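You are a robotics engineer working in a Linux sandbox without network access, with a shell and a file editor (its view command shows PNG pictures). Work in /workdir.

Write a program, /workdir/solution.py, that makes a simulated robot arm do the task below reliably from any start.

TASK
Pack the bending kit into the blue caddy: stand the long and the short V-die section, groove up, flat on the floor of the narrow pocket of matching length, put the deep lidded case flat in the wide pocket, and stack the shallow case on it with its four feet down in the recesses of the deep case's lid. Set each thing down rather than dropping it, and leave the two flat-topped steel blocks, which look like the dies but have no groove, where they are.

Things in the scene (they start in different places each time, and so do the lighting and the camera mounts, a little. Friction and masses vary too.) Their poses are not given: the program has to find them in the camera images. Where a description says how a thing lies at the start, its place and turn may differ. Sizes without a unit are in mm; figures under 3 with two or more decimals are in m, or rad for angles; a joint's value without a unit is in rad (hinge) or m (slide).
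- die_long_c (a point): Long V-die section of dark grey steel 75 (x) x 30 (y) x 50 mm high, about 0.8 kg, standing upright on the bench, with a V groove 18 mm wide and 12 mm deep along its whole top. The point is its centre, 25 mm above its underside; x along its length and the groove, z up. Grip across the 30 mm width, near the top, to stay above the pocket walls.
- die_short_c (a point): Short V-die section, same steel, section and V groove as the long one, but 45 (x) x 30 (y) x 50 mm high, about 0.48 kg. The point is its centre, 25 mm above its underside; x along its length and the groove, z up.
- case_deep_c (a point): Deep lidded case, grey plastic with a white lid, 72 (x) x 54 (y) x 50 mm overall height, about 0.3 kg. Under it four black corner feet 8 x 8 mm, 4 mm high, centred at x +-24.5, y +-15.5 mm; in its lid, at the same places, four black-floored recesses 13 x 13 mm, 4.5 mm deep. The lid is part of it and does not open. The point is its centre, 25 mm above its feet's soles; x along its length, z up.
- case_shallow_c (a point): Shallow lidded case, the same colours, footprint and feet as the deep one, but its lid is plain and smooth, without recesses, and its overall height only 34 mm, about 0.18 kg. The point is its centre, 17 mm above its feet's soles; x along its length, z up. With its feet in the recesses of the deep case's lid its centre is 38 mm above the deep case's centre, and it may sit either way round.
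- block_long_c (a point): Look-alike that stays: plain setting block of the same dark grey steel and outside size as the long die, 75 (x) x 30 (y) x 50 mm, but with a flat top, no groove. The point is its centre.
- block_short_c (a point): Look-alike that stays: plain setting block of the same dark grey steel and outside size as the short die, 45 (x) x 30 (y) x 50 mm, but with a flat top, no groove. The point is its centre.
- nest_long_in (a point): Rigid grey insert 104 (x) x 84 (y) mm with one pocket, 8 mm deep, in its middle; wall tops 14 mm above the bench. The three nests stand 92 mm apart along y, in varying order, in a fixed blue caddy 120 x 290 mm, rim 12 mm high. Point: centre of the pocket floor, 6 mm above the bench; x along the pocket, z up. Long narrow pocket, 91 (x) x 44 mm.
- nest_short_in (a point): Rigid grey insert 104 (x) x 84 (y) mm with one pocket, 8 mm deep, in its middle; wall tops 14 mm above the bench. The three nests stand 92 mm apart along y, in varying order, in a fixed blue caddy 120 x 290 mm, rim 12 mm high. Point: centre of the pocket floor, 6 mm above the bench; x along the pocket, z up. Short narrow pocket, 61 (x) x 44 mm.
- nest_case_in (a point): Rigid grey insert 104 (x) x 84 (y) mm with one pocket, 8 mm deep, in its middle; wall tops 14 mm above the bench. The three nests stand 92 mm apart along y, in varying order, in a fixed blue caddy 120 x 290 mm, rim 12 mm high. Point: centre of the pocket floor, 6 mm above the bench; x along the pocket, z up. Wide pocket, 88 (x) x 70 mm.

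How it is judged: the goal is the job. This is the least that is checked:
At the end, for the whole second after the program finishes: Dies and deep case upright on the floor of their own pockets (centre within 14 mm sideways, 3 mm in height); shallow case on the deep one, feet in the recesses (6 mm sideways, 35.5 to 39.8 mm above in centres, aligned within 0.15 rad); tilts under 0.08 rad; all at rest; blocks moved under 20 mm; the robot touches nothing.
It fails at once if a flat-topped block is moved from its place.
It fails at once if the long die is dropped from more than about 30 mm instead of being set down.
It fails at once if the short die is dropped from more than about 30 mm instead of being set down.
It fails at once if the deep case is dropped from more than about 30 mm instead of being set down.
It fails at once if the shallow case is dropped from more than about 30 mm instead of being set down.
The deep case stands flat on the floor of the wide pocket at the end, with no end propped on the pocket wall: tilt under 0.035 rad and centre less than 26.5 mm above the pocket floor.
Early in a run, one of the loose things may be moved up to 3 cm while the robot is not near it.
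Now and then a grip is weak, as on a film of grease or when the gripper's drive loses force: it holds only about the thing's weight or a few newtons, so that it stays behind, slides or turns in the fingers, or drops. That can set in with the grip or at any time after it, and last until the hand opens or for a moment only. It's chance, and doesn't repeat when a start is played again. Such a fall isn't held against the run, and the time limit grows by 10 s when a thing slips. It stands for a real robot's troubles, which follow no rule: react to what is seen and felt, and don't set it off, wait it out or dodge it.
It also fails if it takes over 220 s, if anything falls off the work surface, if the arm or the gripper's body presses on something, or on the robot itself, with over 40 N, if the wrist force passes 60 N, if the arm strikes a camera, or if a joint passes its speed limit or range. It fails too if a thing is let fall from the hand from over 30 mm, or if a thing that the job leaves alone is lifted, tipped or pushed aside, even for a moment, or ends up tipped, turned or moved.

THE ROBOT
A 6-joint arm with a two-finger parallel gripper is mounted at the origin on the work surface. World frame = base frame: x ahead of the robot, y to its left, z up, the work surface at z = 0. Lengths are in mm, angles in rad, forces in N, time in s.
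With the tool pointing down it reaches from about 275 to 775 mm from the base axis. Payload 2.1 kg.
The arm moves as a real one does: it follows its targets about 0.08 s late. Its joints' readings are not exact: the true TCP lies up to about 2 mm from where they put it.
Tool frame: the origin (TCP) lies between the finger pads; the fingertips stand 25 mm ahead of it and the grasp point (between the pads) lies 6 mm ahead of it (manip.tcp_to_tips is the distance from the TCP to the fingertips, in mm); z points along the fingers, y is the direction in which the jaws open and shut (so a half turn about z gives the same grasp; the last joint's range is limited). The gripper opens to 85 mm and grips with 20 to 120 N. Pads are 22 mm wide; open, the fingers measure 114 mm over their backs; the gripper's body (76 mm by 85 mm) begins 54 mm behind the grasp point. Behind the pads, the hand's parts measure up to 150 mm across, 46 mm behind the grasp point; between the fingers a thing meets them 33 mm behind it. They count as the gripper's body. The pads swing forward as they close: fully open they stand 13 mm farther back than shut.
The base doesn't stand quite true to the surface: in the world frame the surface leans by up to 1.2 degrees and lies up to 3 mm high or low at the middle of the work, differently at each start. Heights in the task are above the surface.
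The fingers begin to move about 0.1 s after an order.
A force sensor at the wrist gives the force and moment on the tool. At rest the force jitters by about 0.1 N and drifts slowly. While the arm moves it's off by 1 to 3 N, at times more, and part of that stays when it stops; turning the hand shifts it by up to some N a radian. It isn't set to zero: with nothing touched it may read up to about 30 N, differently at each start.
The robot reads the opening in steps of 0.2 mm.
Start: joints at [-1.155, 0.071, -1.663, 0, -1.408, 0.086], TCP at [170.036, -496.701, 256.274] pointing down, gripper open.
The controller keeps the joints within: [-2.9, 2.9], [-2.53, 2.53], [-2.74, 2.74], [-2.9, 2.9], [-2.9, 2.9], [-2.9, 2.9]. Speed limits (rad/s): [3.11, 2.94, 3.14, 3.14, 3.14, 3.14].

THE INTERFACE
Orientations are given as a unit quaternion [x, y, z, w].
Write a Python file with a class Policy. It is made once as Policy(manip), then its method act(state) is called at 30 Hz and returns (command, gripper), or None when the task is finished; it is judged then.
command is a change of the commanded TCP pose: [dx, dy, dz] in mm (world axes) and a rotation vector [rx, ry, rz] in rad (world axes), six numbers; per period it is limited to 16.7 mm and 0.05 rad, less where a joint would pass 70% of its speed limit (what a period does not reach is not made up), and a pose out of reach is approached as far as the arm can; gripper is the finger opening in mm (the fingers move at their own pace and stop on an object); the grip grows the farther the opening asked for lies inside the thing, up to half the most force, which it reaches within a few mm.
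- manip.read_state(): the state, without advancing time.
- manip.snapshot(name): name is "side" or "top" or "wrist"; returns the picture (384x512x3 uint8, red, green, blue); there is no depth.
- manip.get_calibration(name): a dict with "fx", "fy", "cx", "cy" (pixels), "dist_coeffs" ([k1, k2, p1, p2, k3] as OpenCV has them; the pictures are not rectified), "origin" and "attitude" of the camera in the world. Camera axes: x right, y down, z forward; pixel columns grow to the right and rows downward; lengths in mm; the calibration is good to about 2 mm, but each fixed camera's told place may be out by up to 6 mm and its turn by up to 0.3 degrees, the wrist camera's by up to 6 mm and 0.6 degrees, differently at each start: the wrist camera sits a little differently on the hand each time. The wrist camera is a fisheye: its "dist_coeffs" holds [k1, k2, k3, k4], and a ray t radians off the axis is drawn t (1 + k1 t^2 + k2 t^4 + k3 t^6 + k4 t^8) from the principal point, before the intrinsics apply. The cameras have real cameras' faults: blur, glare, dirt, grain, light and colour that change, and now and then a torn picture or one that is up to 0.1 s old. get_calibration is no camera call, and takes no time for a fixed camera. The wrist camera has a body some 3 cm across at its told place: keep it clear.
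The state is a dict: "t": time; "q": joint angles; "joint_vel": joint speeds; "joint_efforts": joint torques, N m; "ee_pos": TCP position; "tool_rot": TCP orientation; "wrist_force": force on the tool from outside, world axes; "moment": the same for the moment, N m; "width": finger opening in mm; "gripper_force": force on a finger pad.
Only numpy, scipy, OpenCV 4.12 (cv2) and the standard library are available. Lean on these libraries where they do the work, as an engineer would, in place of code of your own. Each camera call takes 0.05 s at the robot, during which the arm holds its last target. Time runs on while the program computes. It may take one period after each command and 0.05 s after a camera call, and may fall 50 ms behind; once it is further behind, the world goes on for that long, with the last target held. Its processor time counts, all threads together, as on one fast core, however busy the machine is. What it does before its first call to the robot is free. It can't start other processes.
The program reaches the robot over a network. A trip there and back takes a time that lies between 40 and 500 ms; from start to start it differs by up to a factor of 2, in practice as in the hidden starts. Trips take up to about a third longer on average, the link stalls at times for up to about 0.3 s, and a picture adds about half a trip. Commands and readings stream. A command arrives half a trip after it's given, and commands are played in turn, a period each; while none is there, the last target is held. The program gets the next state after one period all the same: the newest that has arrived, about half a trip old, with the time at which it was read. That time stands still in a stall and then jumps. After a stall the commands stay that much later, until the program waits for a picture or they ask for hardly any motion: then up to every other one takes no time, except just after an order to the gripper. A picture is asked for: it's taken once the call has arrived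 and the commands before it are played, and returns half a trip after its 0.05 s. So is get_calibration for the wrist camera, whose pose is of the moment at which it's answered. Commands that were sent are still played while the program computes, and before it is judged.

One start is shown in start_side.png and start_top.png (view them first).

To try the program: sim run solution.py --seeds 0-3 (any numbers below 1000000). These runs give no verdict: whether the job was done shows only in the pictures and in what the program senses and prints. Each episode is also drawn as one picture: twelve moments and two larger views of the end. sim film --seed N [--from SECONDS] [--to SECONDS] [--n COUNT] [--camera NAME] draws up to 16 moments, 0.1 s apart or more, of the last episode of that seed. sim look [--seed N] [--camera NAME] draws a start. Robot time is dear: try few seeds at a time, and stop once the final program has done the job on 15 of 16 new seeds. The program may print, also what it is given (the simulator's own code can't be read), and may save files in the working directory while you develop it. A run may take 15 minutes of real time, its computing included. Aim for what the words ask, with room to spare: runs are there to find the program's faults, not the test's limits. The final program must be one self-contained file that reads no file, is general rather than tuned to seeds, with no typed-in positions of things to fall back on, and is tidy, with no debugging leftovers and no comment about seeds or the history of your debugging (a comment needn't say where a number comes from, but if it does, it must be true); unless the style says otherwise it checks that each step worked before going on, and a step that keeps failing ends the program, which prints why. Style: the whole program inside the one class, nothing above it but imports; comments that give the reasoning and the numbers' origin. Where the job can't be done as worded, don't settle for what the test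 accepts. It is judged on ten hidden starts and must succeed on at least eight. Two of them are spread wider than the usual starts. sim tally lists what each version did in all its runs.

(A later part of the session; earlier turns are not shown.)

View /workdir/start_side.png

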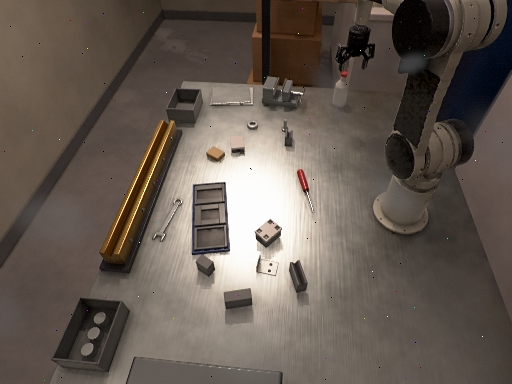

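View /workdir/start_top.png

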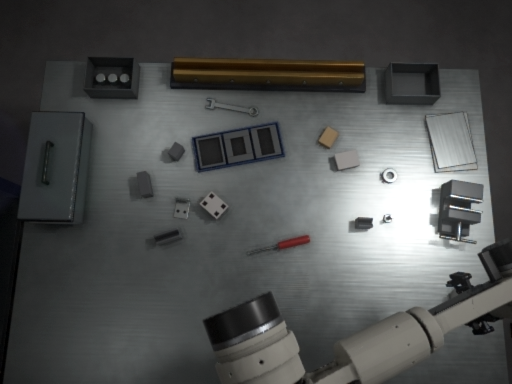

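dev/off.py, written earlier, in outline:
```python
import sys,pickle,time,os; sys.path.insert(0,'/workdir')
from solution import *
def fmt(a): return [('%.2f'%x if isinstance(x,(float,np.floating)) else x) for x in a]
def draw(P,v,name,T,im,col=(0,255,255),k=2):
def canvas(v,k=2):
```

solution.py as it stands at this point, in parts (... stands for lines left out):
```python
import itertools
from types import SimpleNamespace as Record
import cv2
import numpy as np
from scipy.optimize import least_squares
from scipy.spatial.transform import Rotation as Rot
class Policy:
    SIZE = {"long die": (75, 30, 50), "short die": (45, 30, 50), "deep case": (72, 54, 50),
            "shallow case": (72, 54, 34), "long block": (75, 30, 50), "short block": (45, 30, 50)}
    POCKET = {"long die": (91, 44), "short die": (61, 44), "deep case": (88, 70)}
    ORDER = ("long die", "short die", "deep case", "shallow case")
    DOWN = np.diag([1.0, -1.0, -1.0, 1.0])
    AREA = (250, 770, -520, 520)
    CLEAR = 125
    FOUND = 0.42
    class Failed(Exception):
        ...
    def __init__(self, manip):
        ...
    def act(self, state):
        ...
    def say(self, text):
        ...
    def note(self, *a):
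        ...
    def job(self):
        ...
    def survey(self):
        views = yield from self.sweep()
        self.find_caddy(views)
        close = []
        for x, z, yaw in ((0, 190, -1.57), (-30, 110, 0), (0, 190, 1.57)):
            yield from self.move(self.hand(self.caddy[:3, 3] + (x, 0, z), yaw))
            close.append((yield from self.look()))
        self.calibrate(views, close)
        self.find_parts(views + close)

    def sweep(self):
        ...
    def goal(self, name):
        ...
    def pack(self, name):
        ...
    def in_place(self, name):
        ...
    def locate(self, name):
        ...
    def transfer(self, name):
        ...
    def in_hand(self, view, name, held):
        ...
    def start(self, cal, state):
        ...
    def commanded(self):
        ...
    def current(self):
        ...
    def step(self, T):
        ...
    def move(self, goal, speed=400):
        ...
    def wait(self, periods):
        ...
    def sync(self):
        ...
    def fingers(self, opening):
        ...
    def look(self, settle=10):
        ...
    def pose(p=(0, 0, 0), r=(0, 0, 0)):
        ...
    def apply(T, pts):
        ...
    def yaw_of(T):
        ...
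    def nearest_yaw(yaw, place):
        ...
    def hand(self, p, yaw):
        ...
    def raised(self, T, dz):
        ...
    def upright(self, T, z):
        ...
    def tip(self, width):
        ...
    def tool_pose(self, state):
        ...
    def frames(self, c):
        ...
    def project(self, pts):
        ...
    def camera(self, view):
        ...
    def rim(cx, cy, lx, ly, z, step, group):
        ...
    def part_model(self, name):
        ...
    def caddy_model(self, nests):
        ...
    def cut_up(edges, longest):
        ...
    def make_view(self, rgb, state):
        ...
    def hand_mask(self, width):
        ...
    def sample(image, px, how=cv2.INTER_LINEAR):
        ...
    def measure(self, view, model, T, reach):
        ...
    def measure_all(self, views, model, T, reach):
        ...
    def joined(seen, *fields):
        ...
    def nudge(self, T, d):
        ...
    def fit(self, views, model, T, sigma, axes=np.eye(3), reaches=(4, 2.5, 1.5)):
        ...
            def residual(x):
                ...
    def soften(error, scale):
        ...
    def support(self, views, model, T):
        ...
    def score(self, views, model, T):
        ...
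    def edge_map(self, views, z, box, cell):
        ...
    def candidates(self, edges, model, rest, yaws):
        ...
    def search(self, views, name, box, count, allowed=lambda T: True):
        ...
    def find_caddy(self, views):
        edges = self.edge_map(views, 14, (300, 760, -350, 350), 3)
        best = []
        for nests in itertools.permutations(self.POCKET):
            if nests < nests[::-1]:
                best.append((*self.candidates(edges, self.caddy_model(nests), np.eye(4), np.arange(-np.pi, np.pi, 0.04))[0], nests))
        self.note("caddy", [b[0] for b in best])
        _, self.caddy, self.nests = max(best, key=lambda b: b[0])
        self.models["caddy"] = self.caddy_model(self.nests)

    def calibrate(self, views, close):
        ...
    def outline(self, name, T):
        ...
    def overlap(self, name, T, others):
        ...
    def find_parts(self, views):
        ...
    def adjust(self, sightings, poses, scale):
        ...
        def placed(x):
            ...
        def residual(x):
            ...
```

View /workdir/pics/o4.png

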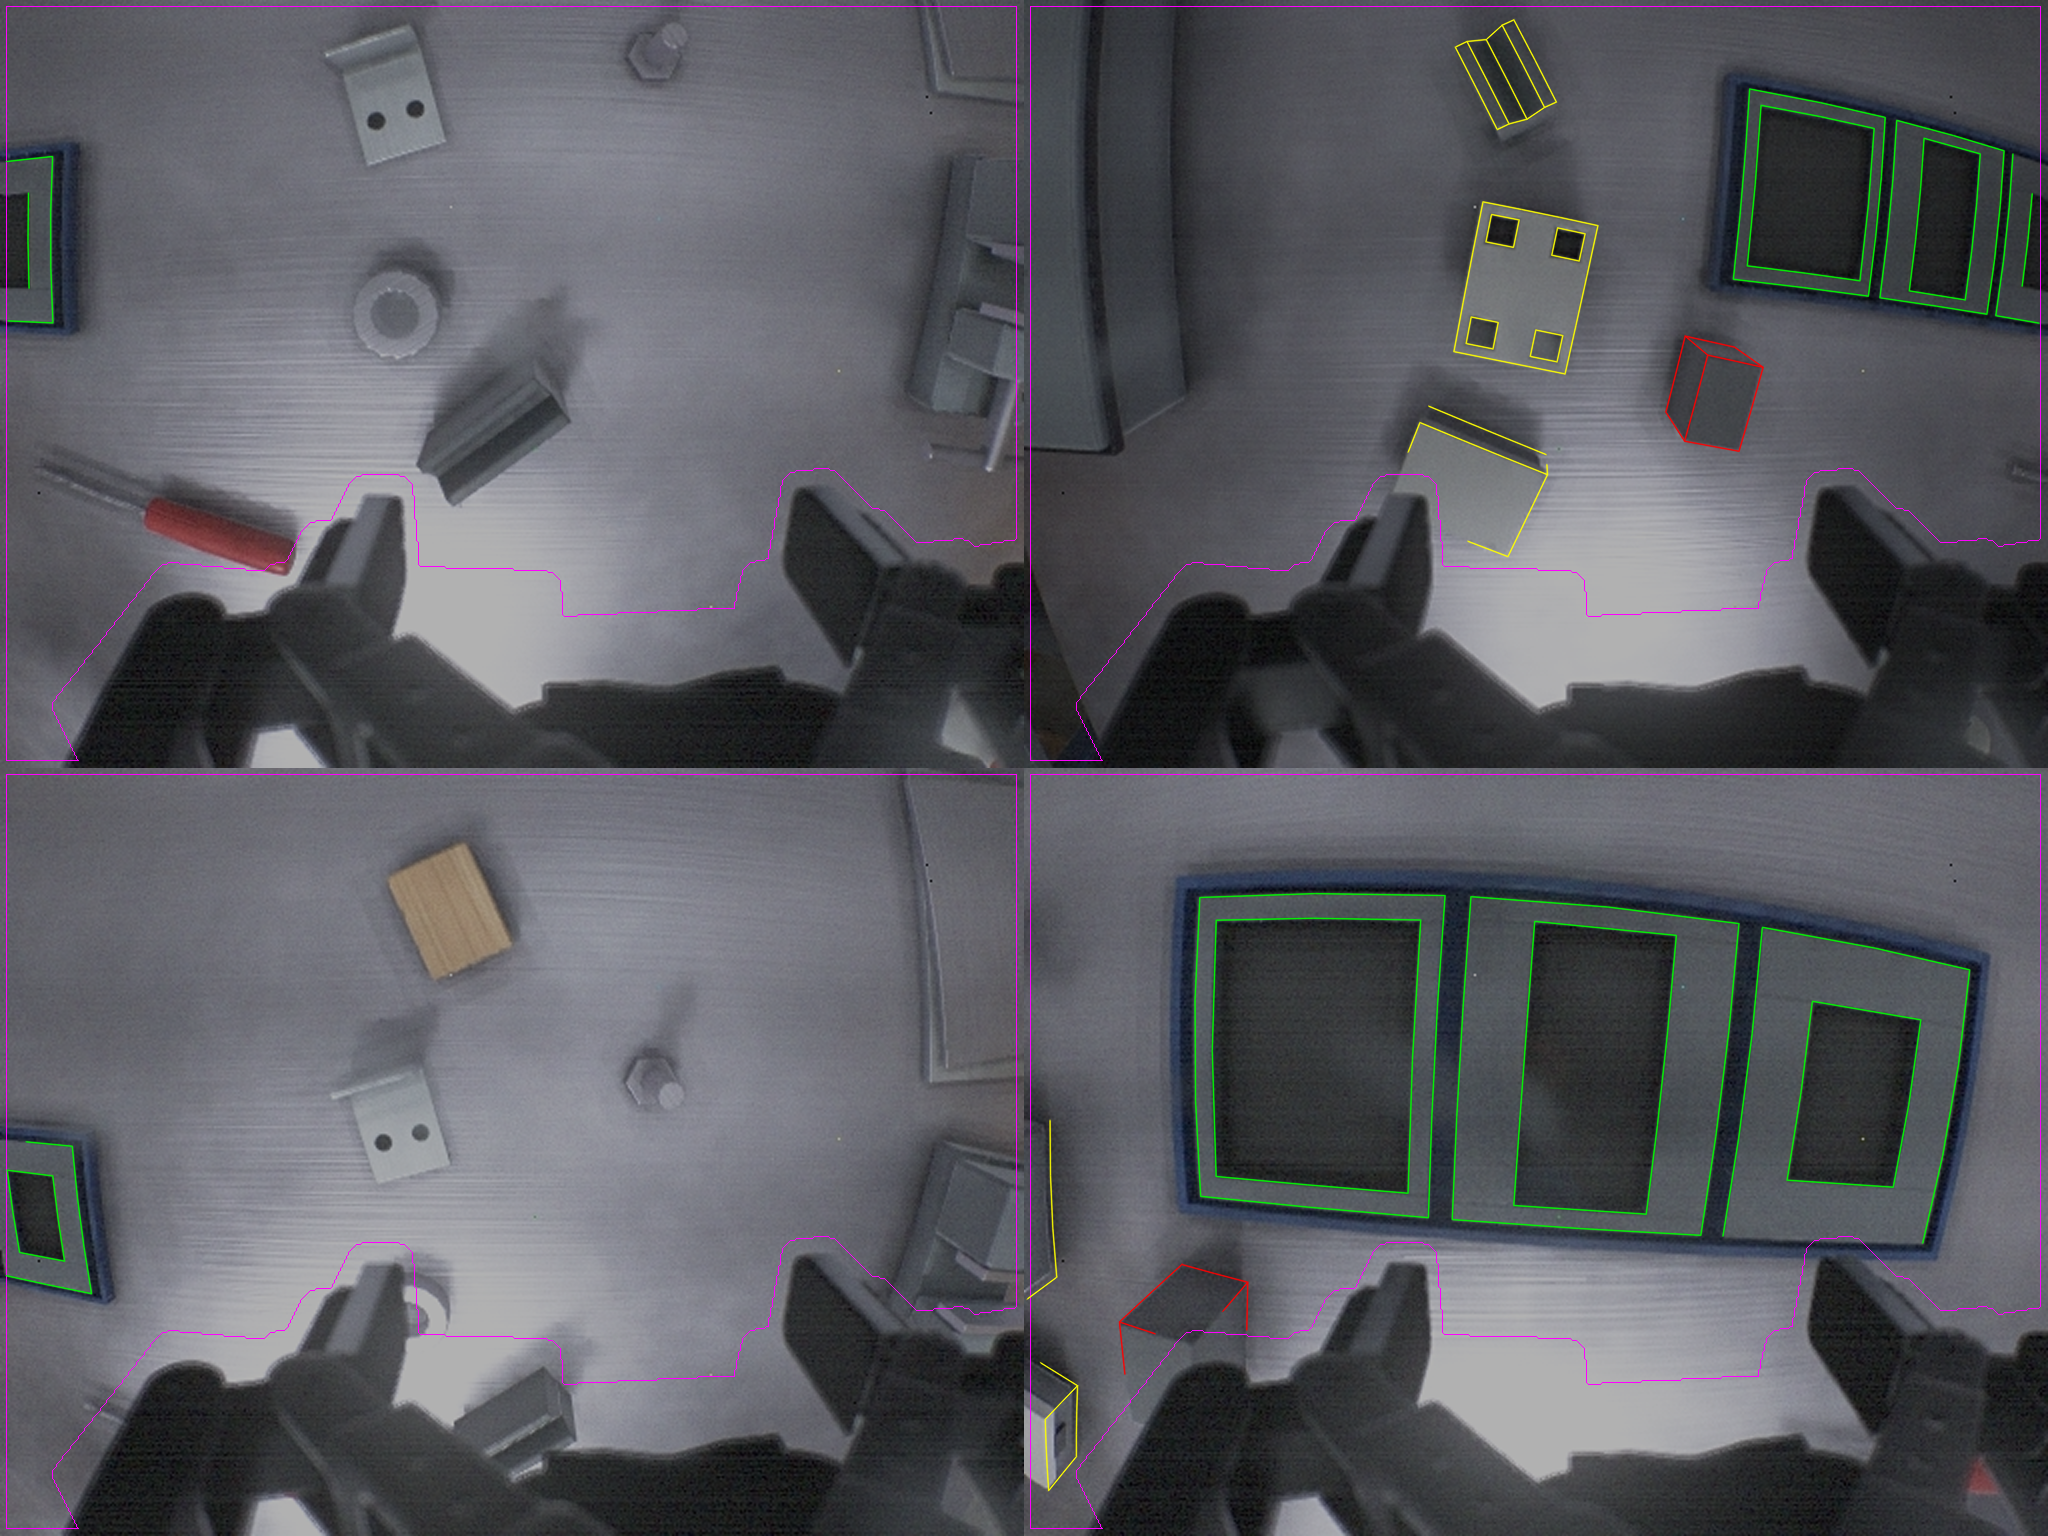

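```bash
cd /workdir; cat > dev/t2.py <<'E'
from off import *
for i,(x,y) in ((0,(432,-331)),(4,(373,-299))):
    D=pickle.load(open(f'data/scan_{i}.pkl','rb'))
    P=make();P.start(D[2][2],D[2][3]); print('=====',i)
    V=[P.make_view(d[1],d[3]) for d in D[2:]]
    P.find_caddy(V[1:9]); P.calibrate(V[1:9],V[9:])
    for k,v in enumerate(V):
        r=P.search([v],'long die',(x-70,x+70,y-70,y+70),6)
        s,T=max(r,key=lambda c:c[0]); print(k,round(D[k+2][3]['t'],1),round(s,2),T[:3,3],P.yaw_of(T),{str(a):round(float(b),2) for a,b in P.support([v],P.models['long die'],T).items()})
E
python3 dev/t2.py
```

```text
===== 0
caddy [np.float32(0.54045063), np.float32(0.436853), np.float32(0.39270595)]
calib [ 0.06  0.9  -1.46] [0.27 0.06 0.09] -0.53 [-0.33  0.52] 0.94
0 1.8 0.45 [ 425.46 -338.68   24.93] 0.844023619849757 {'back': 0.35, 'front': 0.25, 'left': 0.62, 'mark': 0.71, 'right': 0.46}
1 4.0 0.72 [ 432.72 -331.62   24.73] 0.8317196565685959 {'back': 0.79, 'front': 0.61, 'left': 0.77, 'mark': 0.83, 'right': 0.65}
2 5.8 0.48 [ 423.52 -315.55   24.69] 0.8350611800845739 {'back': 0.59, 'front': 0.58, 'left': 0.64, 'mark': 0.68, 'right': 0.17}
3 7.5 0.0 [ 362. -401.   25.] 0.0 {}
4 9.2 0.0 [ 362. -401.   25.] 0.0 {}
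5 10.6 0.0 [ 362. -401.   25.] 0.0 {}
6 12.4 0.0 [ 362. -401.   25.] 0.0 {}
7 14.2 0.31 [ 438.3  -309.33   25.01] 3.0565974342041984 {'back': 0.35, 'front': 0.3, 'left': 0.3, 'mark': 0.3, 'right': 0.3}
8 15.9 0.32 [ 444.34 -387.     25.01] 1.5649476261064117 {'back': 0.13, 'front': 0.31, 'left': 0.3, 'mark': 0.38, 'right': 0.68}
9 18.5 0.3 [ 379.73 -305.96   25.04] 1.135951886162513 {'back': 0.3, 'front': 0.3, 'left': 0.3, 'mark': 0.3, 'right': 0.3}
10 21.1 0.0 [ 362. -401.   25.] 0.0 {}
11 23.8 0.0 [ 362. -401.   25.] 0.0 {}
===== 4
caddy [np.float32(0.39033055), np.float32(0.47741127), np.float32(0.4019245)]
calib [-1.89 -2.58  4.37] [ 0.2   0.16 -0.08] 1.59 [0.26 0.7 ] 0.93
0 2.5 0.51 [ 370.18 -301.3    24.98] 2.235259487374492 {'back': 0.63, 'front': 0.3, 'left': 0.82, 'mark': 0.74, 'right': 0.31}
1 5.0 0.61 [ 370.28 -301.78   24.85] 2.2299672961935872 {'back': 0.7, 'front': 0.86, 'left': 0.89, 'mark': 0.84, 'right': 0.19}
2 6.9 0.51 [ 352.16 -311.2    24.88] 2.2314190369380436 {'back': 0.78, 'front': 0.3, 'left': 0.32, 'mark': 0.77, 'right': 0.58}
3 8.8 0.0 [ 303. -369.   25.] 0.0 {}
4 10.8 0.0 [ 303. -369.   25.] 0.0 {}
5 12.6 0.0 [ 303. -369.   25.] 0.0 {}
6 14.5 0.0 [ 303. -369.   25.] 0.0 {}
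7 16.5 0.28 [ 408.16 -358.42   25.  ] 0.02672236417737508 {'back': 0.3, 'front': 0.23, 'left': 0.3, 'mark': 0.3, 'right': 0.3}
8 18.4 0.3 [ 398.72 -354.3    24.97] 2.853914899540462 {'back': 0.28, 'front': 0.3, 'left': 0.37, 'mark': 0.31, 'right': 0.24}
9 21.2 0.0 [ 303. -369.   25.] 0.0 {}
10 24.1 0.0 [ 303. -369.   25.] 0.0 {}
11 26.9 0.0 [ 303. -369.   25.] 0.0 {}
```

```bash
cd /workdir; python3 - <<'E'
s=open('solution.py').read()
a=s.index("        views = yield from self.sweep()\n        self.find_caddy"); b=s.index("    def sweep")
s=s[:a]+'''        yield from self.move(self.hand((480, 0, 330), 0))
        views = [(yield from self.look(6))]
        self.find_caddy(views)
        close = []
        for x, z, yaw in ((0, 190, 1.57), (-30, 110, 0), (0, 190, -1.57)):
            yield from self.move(self.hand(self.caddy[:3, 3] + (x, 0, z), yaw))
            close.append((yield from self.look()))
        self.calibrate(views, close)
        views = yield from self.sweep()
        self.calibrate(views, close)
        self.find_parts(views + close)

'''+s[b:]
s=s.replace("(300, 760, -350, 350), 3)","(300, 760, -350, 350), 4)").replace("np.arange(-np.pi, np.pi, 0.04)","np.arange(-np.pi, np.pi, 0.05)")
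open('solution.py','w').write(s)
E
cat > dev/tail.py <<'E'


import pickle as _pk, os as _os
_Base = Policy
class Policy(_Base):
    def __init__(s, m):
        s._log=[]; s._views=[]; s._draw=[]; s._notes=[]
        np.set_printoptions(precision=2,suppress=True,linewidth=200)
        i=0
        while True:
            try: open(f'/workdir/data/run_{i}.pkl','x').close(); break
            except FileExistsError: i+=1
        s._f=f'/workdir/data/run_{i}.pkl'; print('RUN',i)
        super().__init__(m)
    def start(s,cal,st):
        s._start=(cal,st); super().start(cal,st)
    def make_view(s,rgb,st):
        v=super().make_view(rgb,st); v.k=len(s._views); s._views.append((rgb,st,s.calib.copy())); return v
    def note(s,*a):
        if a[0]=='draw': s._draw.append((a[1].k,a[2],a[3])); return
        t=' '.join(('%.2f'%x if isinstance(x,(float,np.floating)) else str(x)) for x in a)
        t='%5.1f v%d %s'%(s.state['t'],len(s._views)-1,t); s._notes.append(t)
        if not (a[0]=='cand' and a[1]!='*'): print(t)
    def _save(s):
        _pk.dump(dict(log=s._log,views=s._views,draw=s._draw,start=s._start,notes=s._notes,caddy=getattr(s,'caddy',None),nests=getattr(s,'nests',None),where=s.where),open(s._f,'wb'))
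    def act(s,st):
        try: r=super().act(st)
        except Exception:
            s._save(); raise
        s._log.append((st,s.target.copy(),s.opening))
        if r is None or (len(s._log)%600==0 and False): s._save()
        return r
E
cat > dev/go.sh <<'E'
cd /workdir; cat solution.py dev/tail.py > dev/dbg.py; sim run dev/dbg.py --seeds $1
E
sh dev/go.sh 2
```

```text
seed 2: ran (116.42 s, 6.28 s of it while the program computed)
  peaks (forces smoothed over 0.04 s; joint_speed as a share of its limit): {'wrist_N': 38.45, 'joint_speed': 0.51}
  printed:
    RUN 0
      3.4 v0 caddy [np.float32(0.26120502), np.float32(0.3295036), np.float32(0.288781)]
     13.4 v3 calib [-0.98 -5.21 -2.26] [ 0.08 -0.1  -0.19] -0.25 [ 0.53 -0.32] 0.93
     30.4 v11 calib [-1.36 -5.56 -2.15] [-0.   -0.05 -0.61] -0.54 [ 0.61 -0.27] 0.91
     30.4 v11 cand * deep case 0.60 [ 624.38 -257.53] 0.25 [0.54 0.78 0.31 0.86 0.7 ]
     30.4 v11 cand * shallow case 0.67 [411.37 346.91] 0.45 [0.79 0.57 0.82 0.55]
     30.4 v11 cand * long die 0.73 [665.67 136.59] 1.55 [0.71 0.73 0.72 0.75 0.77]
     30.4 v11 cand * short die 0.56 [ 527.21 -300.45] 0.11 [0.6  0.51 0.64 0.59 0.49]
     30.4 v11 cand * short block 0.60 [ 535.43 -223.59] 0.75 [0.57 0.56 0.54 0.76]
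     30.4 v11 cand * long block 0.50 [ 271.13 -334.35] 2.74 [0.69 0.3  0.46 0.63]
     30.4 v11 calib [-1.15 -5.26 -2.24] [ 0.04 -0.09 -0.59] -0.44 [ 0.65 -0.24]
     40.1 v13 locate long die 0.58 [665.43 135.34  23.64] [-0.04 -0.9  -1.36]
     40.1 v13 in_place long die [-172.66 -297.25   -7.36] [-0.01  0.   -1.35]
     42.8 v13 gripped 29.17 60.13
     44.2 v14 in_hand long die 0.41 [ 1.09 -0.46 15.96] [ 0.98 -0.32 -3.55] [ 0.    0.01 -0.01]
     48.6 v15 in_hand long die 0.42 [ 1.46 -0.71 16.09] [ 0.37 -0.25  0.13] [ 0.   -0.02 -0.  ]
     50.8 v15 contact [ 0.24 -0.28  3.78] [-0.   -0.    0.84]
     51.4 v15 rest [ 0.65 -0.48  3.74] 24.41
     55.6 v17 locate long die 0.61 [ 426.31 -112.51   31.76] [-0.77 -0.29 -2.98]
     55.6 v17 in_place long die [-0.1   0.79  0.76] [-0.    0.    3.14]
     55.6 s  long die is in place
     59.6 v19 locate short die 0.72 [ 526.21 -300.67   24.91] [-0.78  0.01 -0.09]
     59.6 v19 in_place short die [-142.28   67.44   -6.09] [ 0.    0.01 -2.79]
     62.4 v19 gripped 29.17 59.68
     63.8 v20 in_hand short die 0.38 [ 0.53 -0.41 18.3 ] [ 0.71 -0.18 -1.31] [ 0.    0.   -0.02]
     66.9 v21 in_hand short die 0.40 [ 0.87 -0.46 16.71] [ 0.33 -0.05 -1.6 ] [ 0. -0. -0.]
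     69.2 v21 contact [ 0.34 -0.29  2.98] [-0.   -0.    0.68]
     69.9 v21 rest [ 0.5  -0.32  2.87] 31.65
     74.1 v23 locate short die 0.65 [ 404.42 -201.51   30.96] [-0.42 -0.16 -2.91]
     74.1 v23 in_place short die [-0.23  0.45 -0.04] [ 0.   -0.    3.11]
     74.1 s  short die is in place
     78.2 v25 locate deep case 0.78 [ 623.55 -258.43   25.46] [-0.6  -0.39  0.46]
     78.2 v25 in_place deep case [-226.62  187.04   -5.54] [-0.    0.01 -2.65]
     80.9 v25 gripped 53.11 63.12
     82.2 v26 in_hand deep case 0.40 [ 0.35 -0.81 16.17] [ 0.48 -0.6  -0.24] [-0.   -0.01 -0.  ]
     86.0 v27 in_hand deep case 0.45 [-1.12 -0.74 16.09] [-1.48  0.07 -0.08] [-0.   -0.04  0.  ]
     88.6 v27 contact [ 0.37 -0.22  2.2 ] [-0.   -0.    0.04]
     89.3 v27 rest [ 1.11 -0.36  1.64] 18.79
     93.6 v29 locate deep case 0.80 [450.95 -23.53  32.11] [ 1.28 -0.73 -0.53]
     93.6 v29 in_place deep case [-2.64  0.49  1.11] [-0.    0.01 -3.14]
     93.6 s  deep case is in place
     97.7 v31 locate shallow case 0.74 [410.53 347.45  17.5 ] [-0.85  0.51  0.5 ]
     97.7 v31 in_place shallow case [-126.61  351.03  -51.5 ] [-0.01  0.01  0.69]
    100.4 v31 gripped 52.73 62.91
    101.8 v32 in_hand shallow case 0.34 [-1.13 -0.38 18.33] [-1.   -0.3   0.84] [-0. -0.  0.]
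    105.5 v33 in_hand shallow case 0.37 [-2.07  0.56 17.54] [-0.94  0.93 -0.8 ] [ 0.   -0.03  0.  ]
    110.0 v33 contact [ 0.26 -0.22  0.38] [-0.  -0.  -1.6]
    110.6 v33 rest [ 0.66 -0.3  -0.3 ] 13.43
    114.8 v35 locate shallow case 0.90 [453.04 -23.15  68.96] [1.39 0.68 0.26]
    114.8 v35 in_place shallow case [ 1.94  0.85 -0.04] [ 0.   -0.    0.01]
    114.8 s  shallow case is in place
    114.8 s  done
seed 2 drawn, picture: /workdir/pics/film_7_2.png
1 run
```

```bash
cd /workdir; cat > dev/show.py <<'E'
from off import *
def load(i):
    D=pickle.load(open(f'/workdir/data/run_{i}.pkl','rb')); P=make(); P.start(*D['start']); P.caddy=D['caddy'];P.nests=D['nests']; P.models['caddy']=P.caddy_model(P.nests); return D,P
def view(D,P,k,final=False):
    rgb,st,c=D['views'][-1 if final else k]; rgb,st,_=D['views'][k]; P.calib=c; P.mount,P.bench=P.frames(c); return P.make_view(rgb,st)
if __name__=='__main__':
    D,P=load(sys.argv[1]); ims=[]
    for k in map(int,sys.argv[2:]):
        v=view(D,P,k); v.rgb=np.clip(v.rgb*(200/np.percentile(v.rgb,97)),0,255).astype('u1'); im=canvas(v)
        for kk,n,T in D['draw']:
            if kk==k: draw(P,v,n,T,im)
        im=im[130:730,200:900].copy() if len(sys.argv)>6 else im
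        cv2.putText(im,str(k),(10,30),0,1,(0,255,0),2); ims.append(im)
    c=3 if len(sys.argv)>6 else 2
    while len(ims)%c: ims.append(ims[0]*0)
    cv2.imwrite('/workdir/pics/m.png',np.vstack([np.hstack(ims[i:i+c]) for i in range(0,len(ims),c)]))
E
cat > dev/trace.py <<'E'
from off import *
D=pickle.load(open(f'/workdir/data/run_{sys.argv[1]}.pkl','rb')); a,b=map(float,sys.argv[2:4]); n=int(sys.argv[4]) if len(sys.argv)>4 else 1
for st,T,o in [l for l in D['log'] if a<=l[0]['t']<=b][::n]: print('%.2f'%st['t'],st['ee_pos'],T[:3,3],st['wrist_force'],st['moment'],'%.1f %.1f %.1f'%(o,st['width'],st['gripper_force']))
E
python3 dev/show.py 0 13 14 15 21 27 33; python3 dev/trace.py 0 40.5 44.5 2;echo; python3 dev/trace.py 0 49 52.5 2
```

View /workdir/pics/m.png

View /workdir/pics/film_7_2.png

```text
40.50 [665.06 134.74 102.07] [665.08 134.36  86.45] [ -1.1   -6.5  -26.65] [ 0.09  0.4  -0.1 ] 42.0 85.1 0.0
40.57 [665.06 134.74 102.09] [665.08 134.36  86.45] [ -1.18  -6.61 -26.43] [ 0.1   0.38 -0.1 ] 42.0 85.1 0.0
40.65 [665.19 134.77 102.1 ] [665.08 134.36  86.45] [ -1.16  -6.47 -26.64] [ 0.09  0.39 -0.1 ] 42.0 85.1 0.0
40.72 [665.89 134.93 101.87] [665.08 134.37  86.04] [ -0.96  -6.6  -25.7 ] [ 0.12  0.41 -0.12] 42.0 79.5 0.0
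41.22 [664.87 133.98  86.08] [665.09 134.4   82.99] [ -0.9   -6.98 -26.22] [ 0.1   0.39 -0.1 ] 42.0 42.1 0.0
41.28 [664.92 133.99  86.24] [665.11 134.46  77.69] [ -0.76  -7.   -26.25] [ 0.1   0.39 -0.13] 42.0 42.1 0.0
41.41 [665.01 134.02  86.55] [665.14 134.54  70.96] [ -1.04  -6.91 -26.48] [ 0.09  0.41 -0.1 ] 42.0 42.1 0.0
41.46 [665.03 134.02  86.62] [665.17 134.62  63.61] [ -0.72  -6.77 -26.75] [ 0.11  0.41 -0.1 ] 42.0 42.1 0.0
41.52 [665.04 134.02  86.68] [665.2  134.7   56.46] [ -0.59  -7.02 -26.5 ] [ 0.11  0.39 -0.1 ] 42.0 42.1 0.0
41.57 [665.06 134.03  86.7 ] [665.23 134.77  50.34] [ -0.71  -7.03 -26.58] [ 0.1   0.39 -0.09] 42.0 42.1 0.0
41.63 [665.06 134.03  86.73] [665.24 134.82  46.06] [ -0.83  -7.07 -26.66] [ 0.11  0.39 -0.11] 42.0 42.1 0.0
41.74 [665.39 134.11  86.72] [665.25 134.84  44.46] [ -1.29  -6.5  -26.58] [ 0.11  0.38 -0.13] 42.0 42.1 0.0
41.80 [666.16 134.32  85.82] [665.25 134.84  44.46] [ -1.21  -6.55 -26.65] [ 0.11  0.4  -0.1 ] 42.0 42.1 0.0
41.87 [666.47 134.42  81.7 ] [665.25 134.84  44.46] [ -2.    -6.89 -26.77] [ 0.11  0.38 -0.11] 42.0 42.1 0.0
41.93 [666.11 134.35  74.66] [665.25 134.84  44.46] [ -0.9   -5.68 -25.58] [ 0.09  0.39 -0.11] 42.0 42.1 0.0
42.00 [665.57 134.22  66.33] [665.25 134.84  44.46] [ -1.36  -6.51 -25.44] [ 0.1   0.4  -0.11] 22.0 42.1 0.0
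42.08 [665.11 134.11  57.26] [665.25 134.84  44.46] [ -2.62  -5.7  -26.75] [ 0.08  0.4  -0.12] 22.0 42.1 0.0
42.14 [664.87 134.11  50.54] [665.25 134.84  44.46] [ -1.89  -7.07 -27.3 ] [ 0.11  0.4  -0.1 ] 22.0 42.1 0.0
42.20 [664.74 134.18  46.31] [665.25 134.84  44.46] [ -0.23  -6.86 -27.17] [ 0.1   0.38 -0.11] 22.0 42.1 0.0
42.72 [665.38 134.7   44.93] [665.25 134.84  44.46] [ -0.65  -6.97 -29.16] [ 0.04  0.33 -0.12] 22.0 29.2 60.1
42.78 [665.38 134.71  44.93] [665.25 134.84  44.46] [ -0.58  -7.19 -29.38] [ 0.07  0.34 -0.12] 22.0 29.2 60.1
42.85 [665.38 134.71  44.93] [665.25 134.83  45.5 ] [ -0.9   -7.09 -29.51] [ 0.06  0.35 -0.11] 22.0 29.2 60.1
42.93 [665.38 134.71  44.93] [665.24 134.8   47.98] [ -1.    -7.21 -29.51] [ 0.05  0.34 -0.12] 22.0 29.2 60.1
42.99 [665.38 134.71  44.93] [665.22 134.77  50.94] [ -0.73  -7.07 -29.25] [ 0.06  0.34 -0.12] 22.0 29.2 60.1
43.02 [665.37 134.7   44.92] [665.21 134.74  53.42] [ -0.67  -7.15 -29.69] [ 0.04  0.34 -0.12] 22.0 29.2 60.1
43.08 [665.38 134.71  44.93] [665.21 134.73  54.46] [ -0.69  -7.08 -29.03] [ 0.05  0.35 -0.1 ] 22.0 29.2 60.1
43.18 [665.38 134.7   44.93] [665.21 134.73  54.46] [ -0.76  -7.19 -29.21] [ 0.03  0.33 -0.13] 22.0 29.2 60.1
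43.23 [665.37 134.71  44.93] [665.21 134.73  54.46] [ -0.53  -7.14 -29.24] [ 0.04  0.33 -0.12] 22.0 29.2 60.1
43.27 [665.38 134.7   44.93] [665.21 134.73  54.46] [ -0.62  -6.85 -29.33] [ 0.05  0.35 -0.11] 22.0 29.2 60.1
43.33 [665.38 134.71  44.93] [665.21 134.73  54.46] [ -0.74  -7.02 -29.38] [ 0.05  0.35 -0.11] 22.0 29.2 60.1
43.44 [664.73 134.61  45.82] [665.21 134.73  54.46] [ -0.53  -5.43 -33.84] [ 0.07  0.39 -0.1 ] 22.0 29.2 59.8
44.22 [665.15 134.75  54.87] [665.2  134.7   56.58] [ -1.12  -6.72 -33.24] [ 0.1   0.39 -0.11] 22.0 29.2 59.8
44.28 [665.16 134.75  54.84] [665.18 134.64  62.28] [ -0.86  -6.48 -33.07] [ 0.1  0.4 -0.1] 22.0 29.2 59.8
44.31 [665.17 134.75  54.84] [665.14 134.54  70.53] [ -1.06  -6.67 -33.13] [ 0.09  0.37 -0.12] 22.0 29.2 59.8
44.37 [665.21 134.72  54.87] [665.1  134.43  80.31] [ -0.77  -6.5  -33.36] [ 0.11  0.38 -0.11] 22.0 29.2 59.8

49.02 [ 425.03 -112.87   61.36] [ 424.42 -112.66   51.24] [ -0.41  -6.75 -33.07] [ 0.41 -0.16  0.03] 22.0 29.2 63.2
49.07 [ 425.09 -112.88   61.37] [ 424.43 -112.64   49.33] [ -1.31  -6.5  -33.58] [ 0.44 -0.07  0.03] 22.0 29.2 63.2
49.12 [ 425.79 -112.94   61.4 ] [ 424.43 -112.63   48.2 ] [ -0.15  -6.12 -32.93] [ 0.4  -0.18  0.01] 22.0 29.2 63.2
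49.20 [ 425.58 -112.83   60.48] [ 424.43 -112.62   48.04] [ -0.58  -6.31 -32.86] [ 0.44 -0.2   0.02] 22.0 29.2 63.2
49.27 [ 424.51 -112.68   59.77] [ 424.43 -112.62   48.04] [ -1.33  -6.15 -33.47] [ 0.42 -0.05  0.01] 22.0 29.2 63.2
49.33 [ 424.54 -112.68   59.52] [ 424.43 -112.62   48.04] [ -0.85  -6.28 -33.49] [ 0.44 -0.09  0.02] 22.0 29.2 63.2
49.40 [ 425.25 -112.87   58.79] [ 424.43 -112.62   47.96] [ -0.13  -6.68 -32.63] [ 0.42 -0.15  0.03] 22.0 29.2 63.2
49.91 [ 424.43 -112.8    48.84] [ 424.44 -112.62   47.8 ] [ -5.26  -4.41 -14.15] [ 0.86  1.13 -0.04] 22.0 29.2 65.9
49.98 [ 424.43 -112.8    48.84] [ 424.44 -112.62   47.64] [ -5.1   -4.22 -14.31] [ 0.85  1.13 -0.03] 22.0 29.2 65.9
50.06 [ 424.43 -112.8    48.84] [ 424.44 -112.62   47.48] [ -5.07  -4.17 -14.3 ] [ 0.85  1.1  -0.03] 22.0 29.2 65.9
50.12 [ 424.43 -112.8    48.84] [ 424.44 -112.62   47.32] [ -4.94  -4.35 -14.33] [ 0.84  1.12 -0.04] 22.0 29.2 65.9
50.17 [ 424.43 -112.81   48.84] [ 424.44 -112.61   47.16] [ -4.85  -4.28 -14.21] [ 0.85  1.11 -0.03] 22.0 29.2 65.9
50.23 [ 424.43 -112.8    48.84] [ 424.44 -112.61   47.  ] [ -4.98  -4.18 -14.25] [ 0.85  1.12 -0.02] 22.0 29.2 65.9
50.31 [ 424.43 -112.8    48.84] [ 424.44 -112.61   46.84] [ -5.11  -3.94 -13.92] [ 0.85  1.11 -0.03] 22.0 29.2 65.9
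50.38 [ 424.43 -112.8    48.84] [ 424.44 -112.61   46.68] [ -5.12  -4.1  -14.25] [ 0.85  1.1  -0.03] 22.0 29.2 65.9
50.47 [ 424.43 -112.81   48.84] [ 424.44 -112.61   46.52] [ -4.84  -4.4  -14.21] [ 0.86  1.12 -0.04] 22.0 29.2 65.9
50.51 [ 424.43 -112.8    48.84] [ 424.44 -112.61   46.36] [ -4.8   -4.3  -14.05] [ 0.83  1.12 -0.02] 22.0 29.2 65.9
50.58 [ 424.46 -112.81   48.84] [ 424.44 -112.6    46.2 ] [ -5.08  -4.46 -14.4 ] [0.76 1.09 0.  ] 22.0 29.2 65.9
50.65 [ 424.66 -112.91   48.83] [ 424.44 -112.6    46.04] [ -4.97  -5.23 -13.  ] [0.77 1.17 0.03] 22.0 29.2 65.8
50.72 [ 424.67 -112.91   48.82] [ 424.44 -112.6    45.88] [-5.4  -4.44 -9.1 ] [0.87 1.28 0.01] 22.0 29.2 66.1
50.80 [ 424.67 -112.91   48.82] [ 424.44 -112.6    45.88] [-6.26 -3.75 -5.71] [ 0.94  1.44 -0.  ] 22.0 29.2 66.6
50.88 [ 424.68 -112.91   48.81] [ 424.44 -112.6    45.88] [-7.27 -3.37 -2.83] [1.02 1.6  0.  ] 22.0 29.2 67.0
50.95 [ 424.67 -112.91   48.8 ] [ 424.44 -112.6    45.88] [-7.83 -2.81 -0.1 ] [ 1.13  1.7  -0.01] 22.0 29.2 67.3
51.45 [ 425.08 -113.11   48.77] [ 424.44 -112.6    45.88] [-10.5   -2.69  10.2 ] [1.19 2.24 0.06] 42.0 29.2 68.8
51.51 [ 425.08 -113.11   48.77] [ 424.44 -112.6    45.88] [-10.43  -2.71   9.92] [1.18 2.22 0.04] 42.0 29.2 68.8
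51.60 [ 425.08 -113.11   48.77] [ 424.44 -112.6    45.88] [-10.65  -2.71  10.2 ] [1.16 2.23 0.04] 42.0 29.2 68.8
51.67 [ 425.08 -113.11   48.77] [ 424.44 -112.6    45.88] [-10.56  -2.75  10.7 ] [1.18 2.24 0.04] 42.0 29.2 68.8
52.17 [ 425.14 -113.12   46.72] [ 424.52 -112.63   48.  ] [ -0.11  -6.16 -26.32] [ 0.43 -0.13  0.05] 42.0 42.1 0.0
52.23 [ 425.01 -113.05   46.57] [ 424.72 -112.71   53.68] [ -0.56  -6.58 -25.96] [ 0.42 -0.14  0.03] 42.0 42.1 0.0
52.28 [ 424.96 -112.98   46.52] [ 425.01 -112.82   61.91] [ -0.18  -6.47 -26.49] [ 0.43 -0.13  0.05] 42.0 42.1 0.0
52.34 [ 424.9  -112.93   46.47] [ 425.35 -112.96   71.66] [ -0.47  -6.53 -26.18] [ 0.43 -0.13  0.03] 42.0 42.1 0.0
52.41 [ 424.81 -112.87   46.43] [ 425.72 -113.1    81.92] [ -0.67  -6.33 -26.39] [ 0.42 -0.12  0.02] 42.0 42.1 0.0
52.43 [ 424.78 -112.86   46.41] [ 426.06 -113.23   91.68] [ -0.38  -6.77 -26.69] [ 0.41 -0.15  0.03] 42.0 42.1 0.0
52.50 [ 424.71 -112.82   46.38] [ 426.35 -113.35   99.9 ] [ -0.47  -6.55 -26.11] [ 0.42 -0.13  0.03] 42.0 42.1 0.0
```

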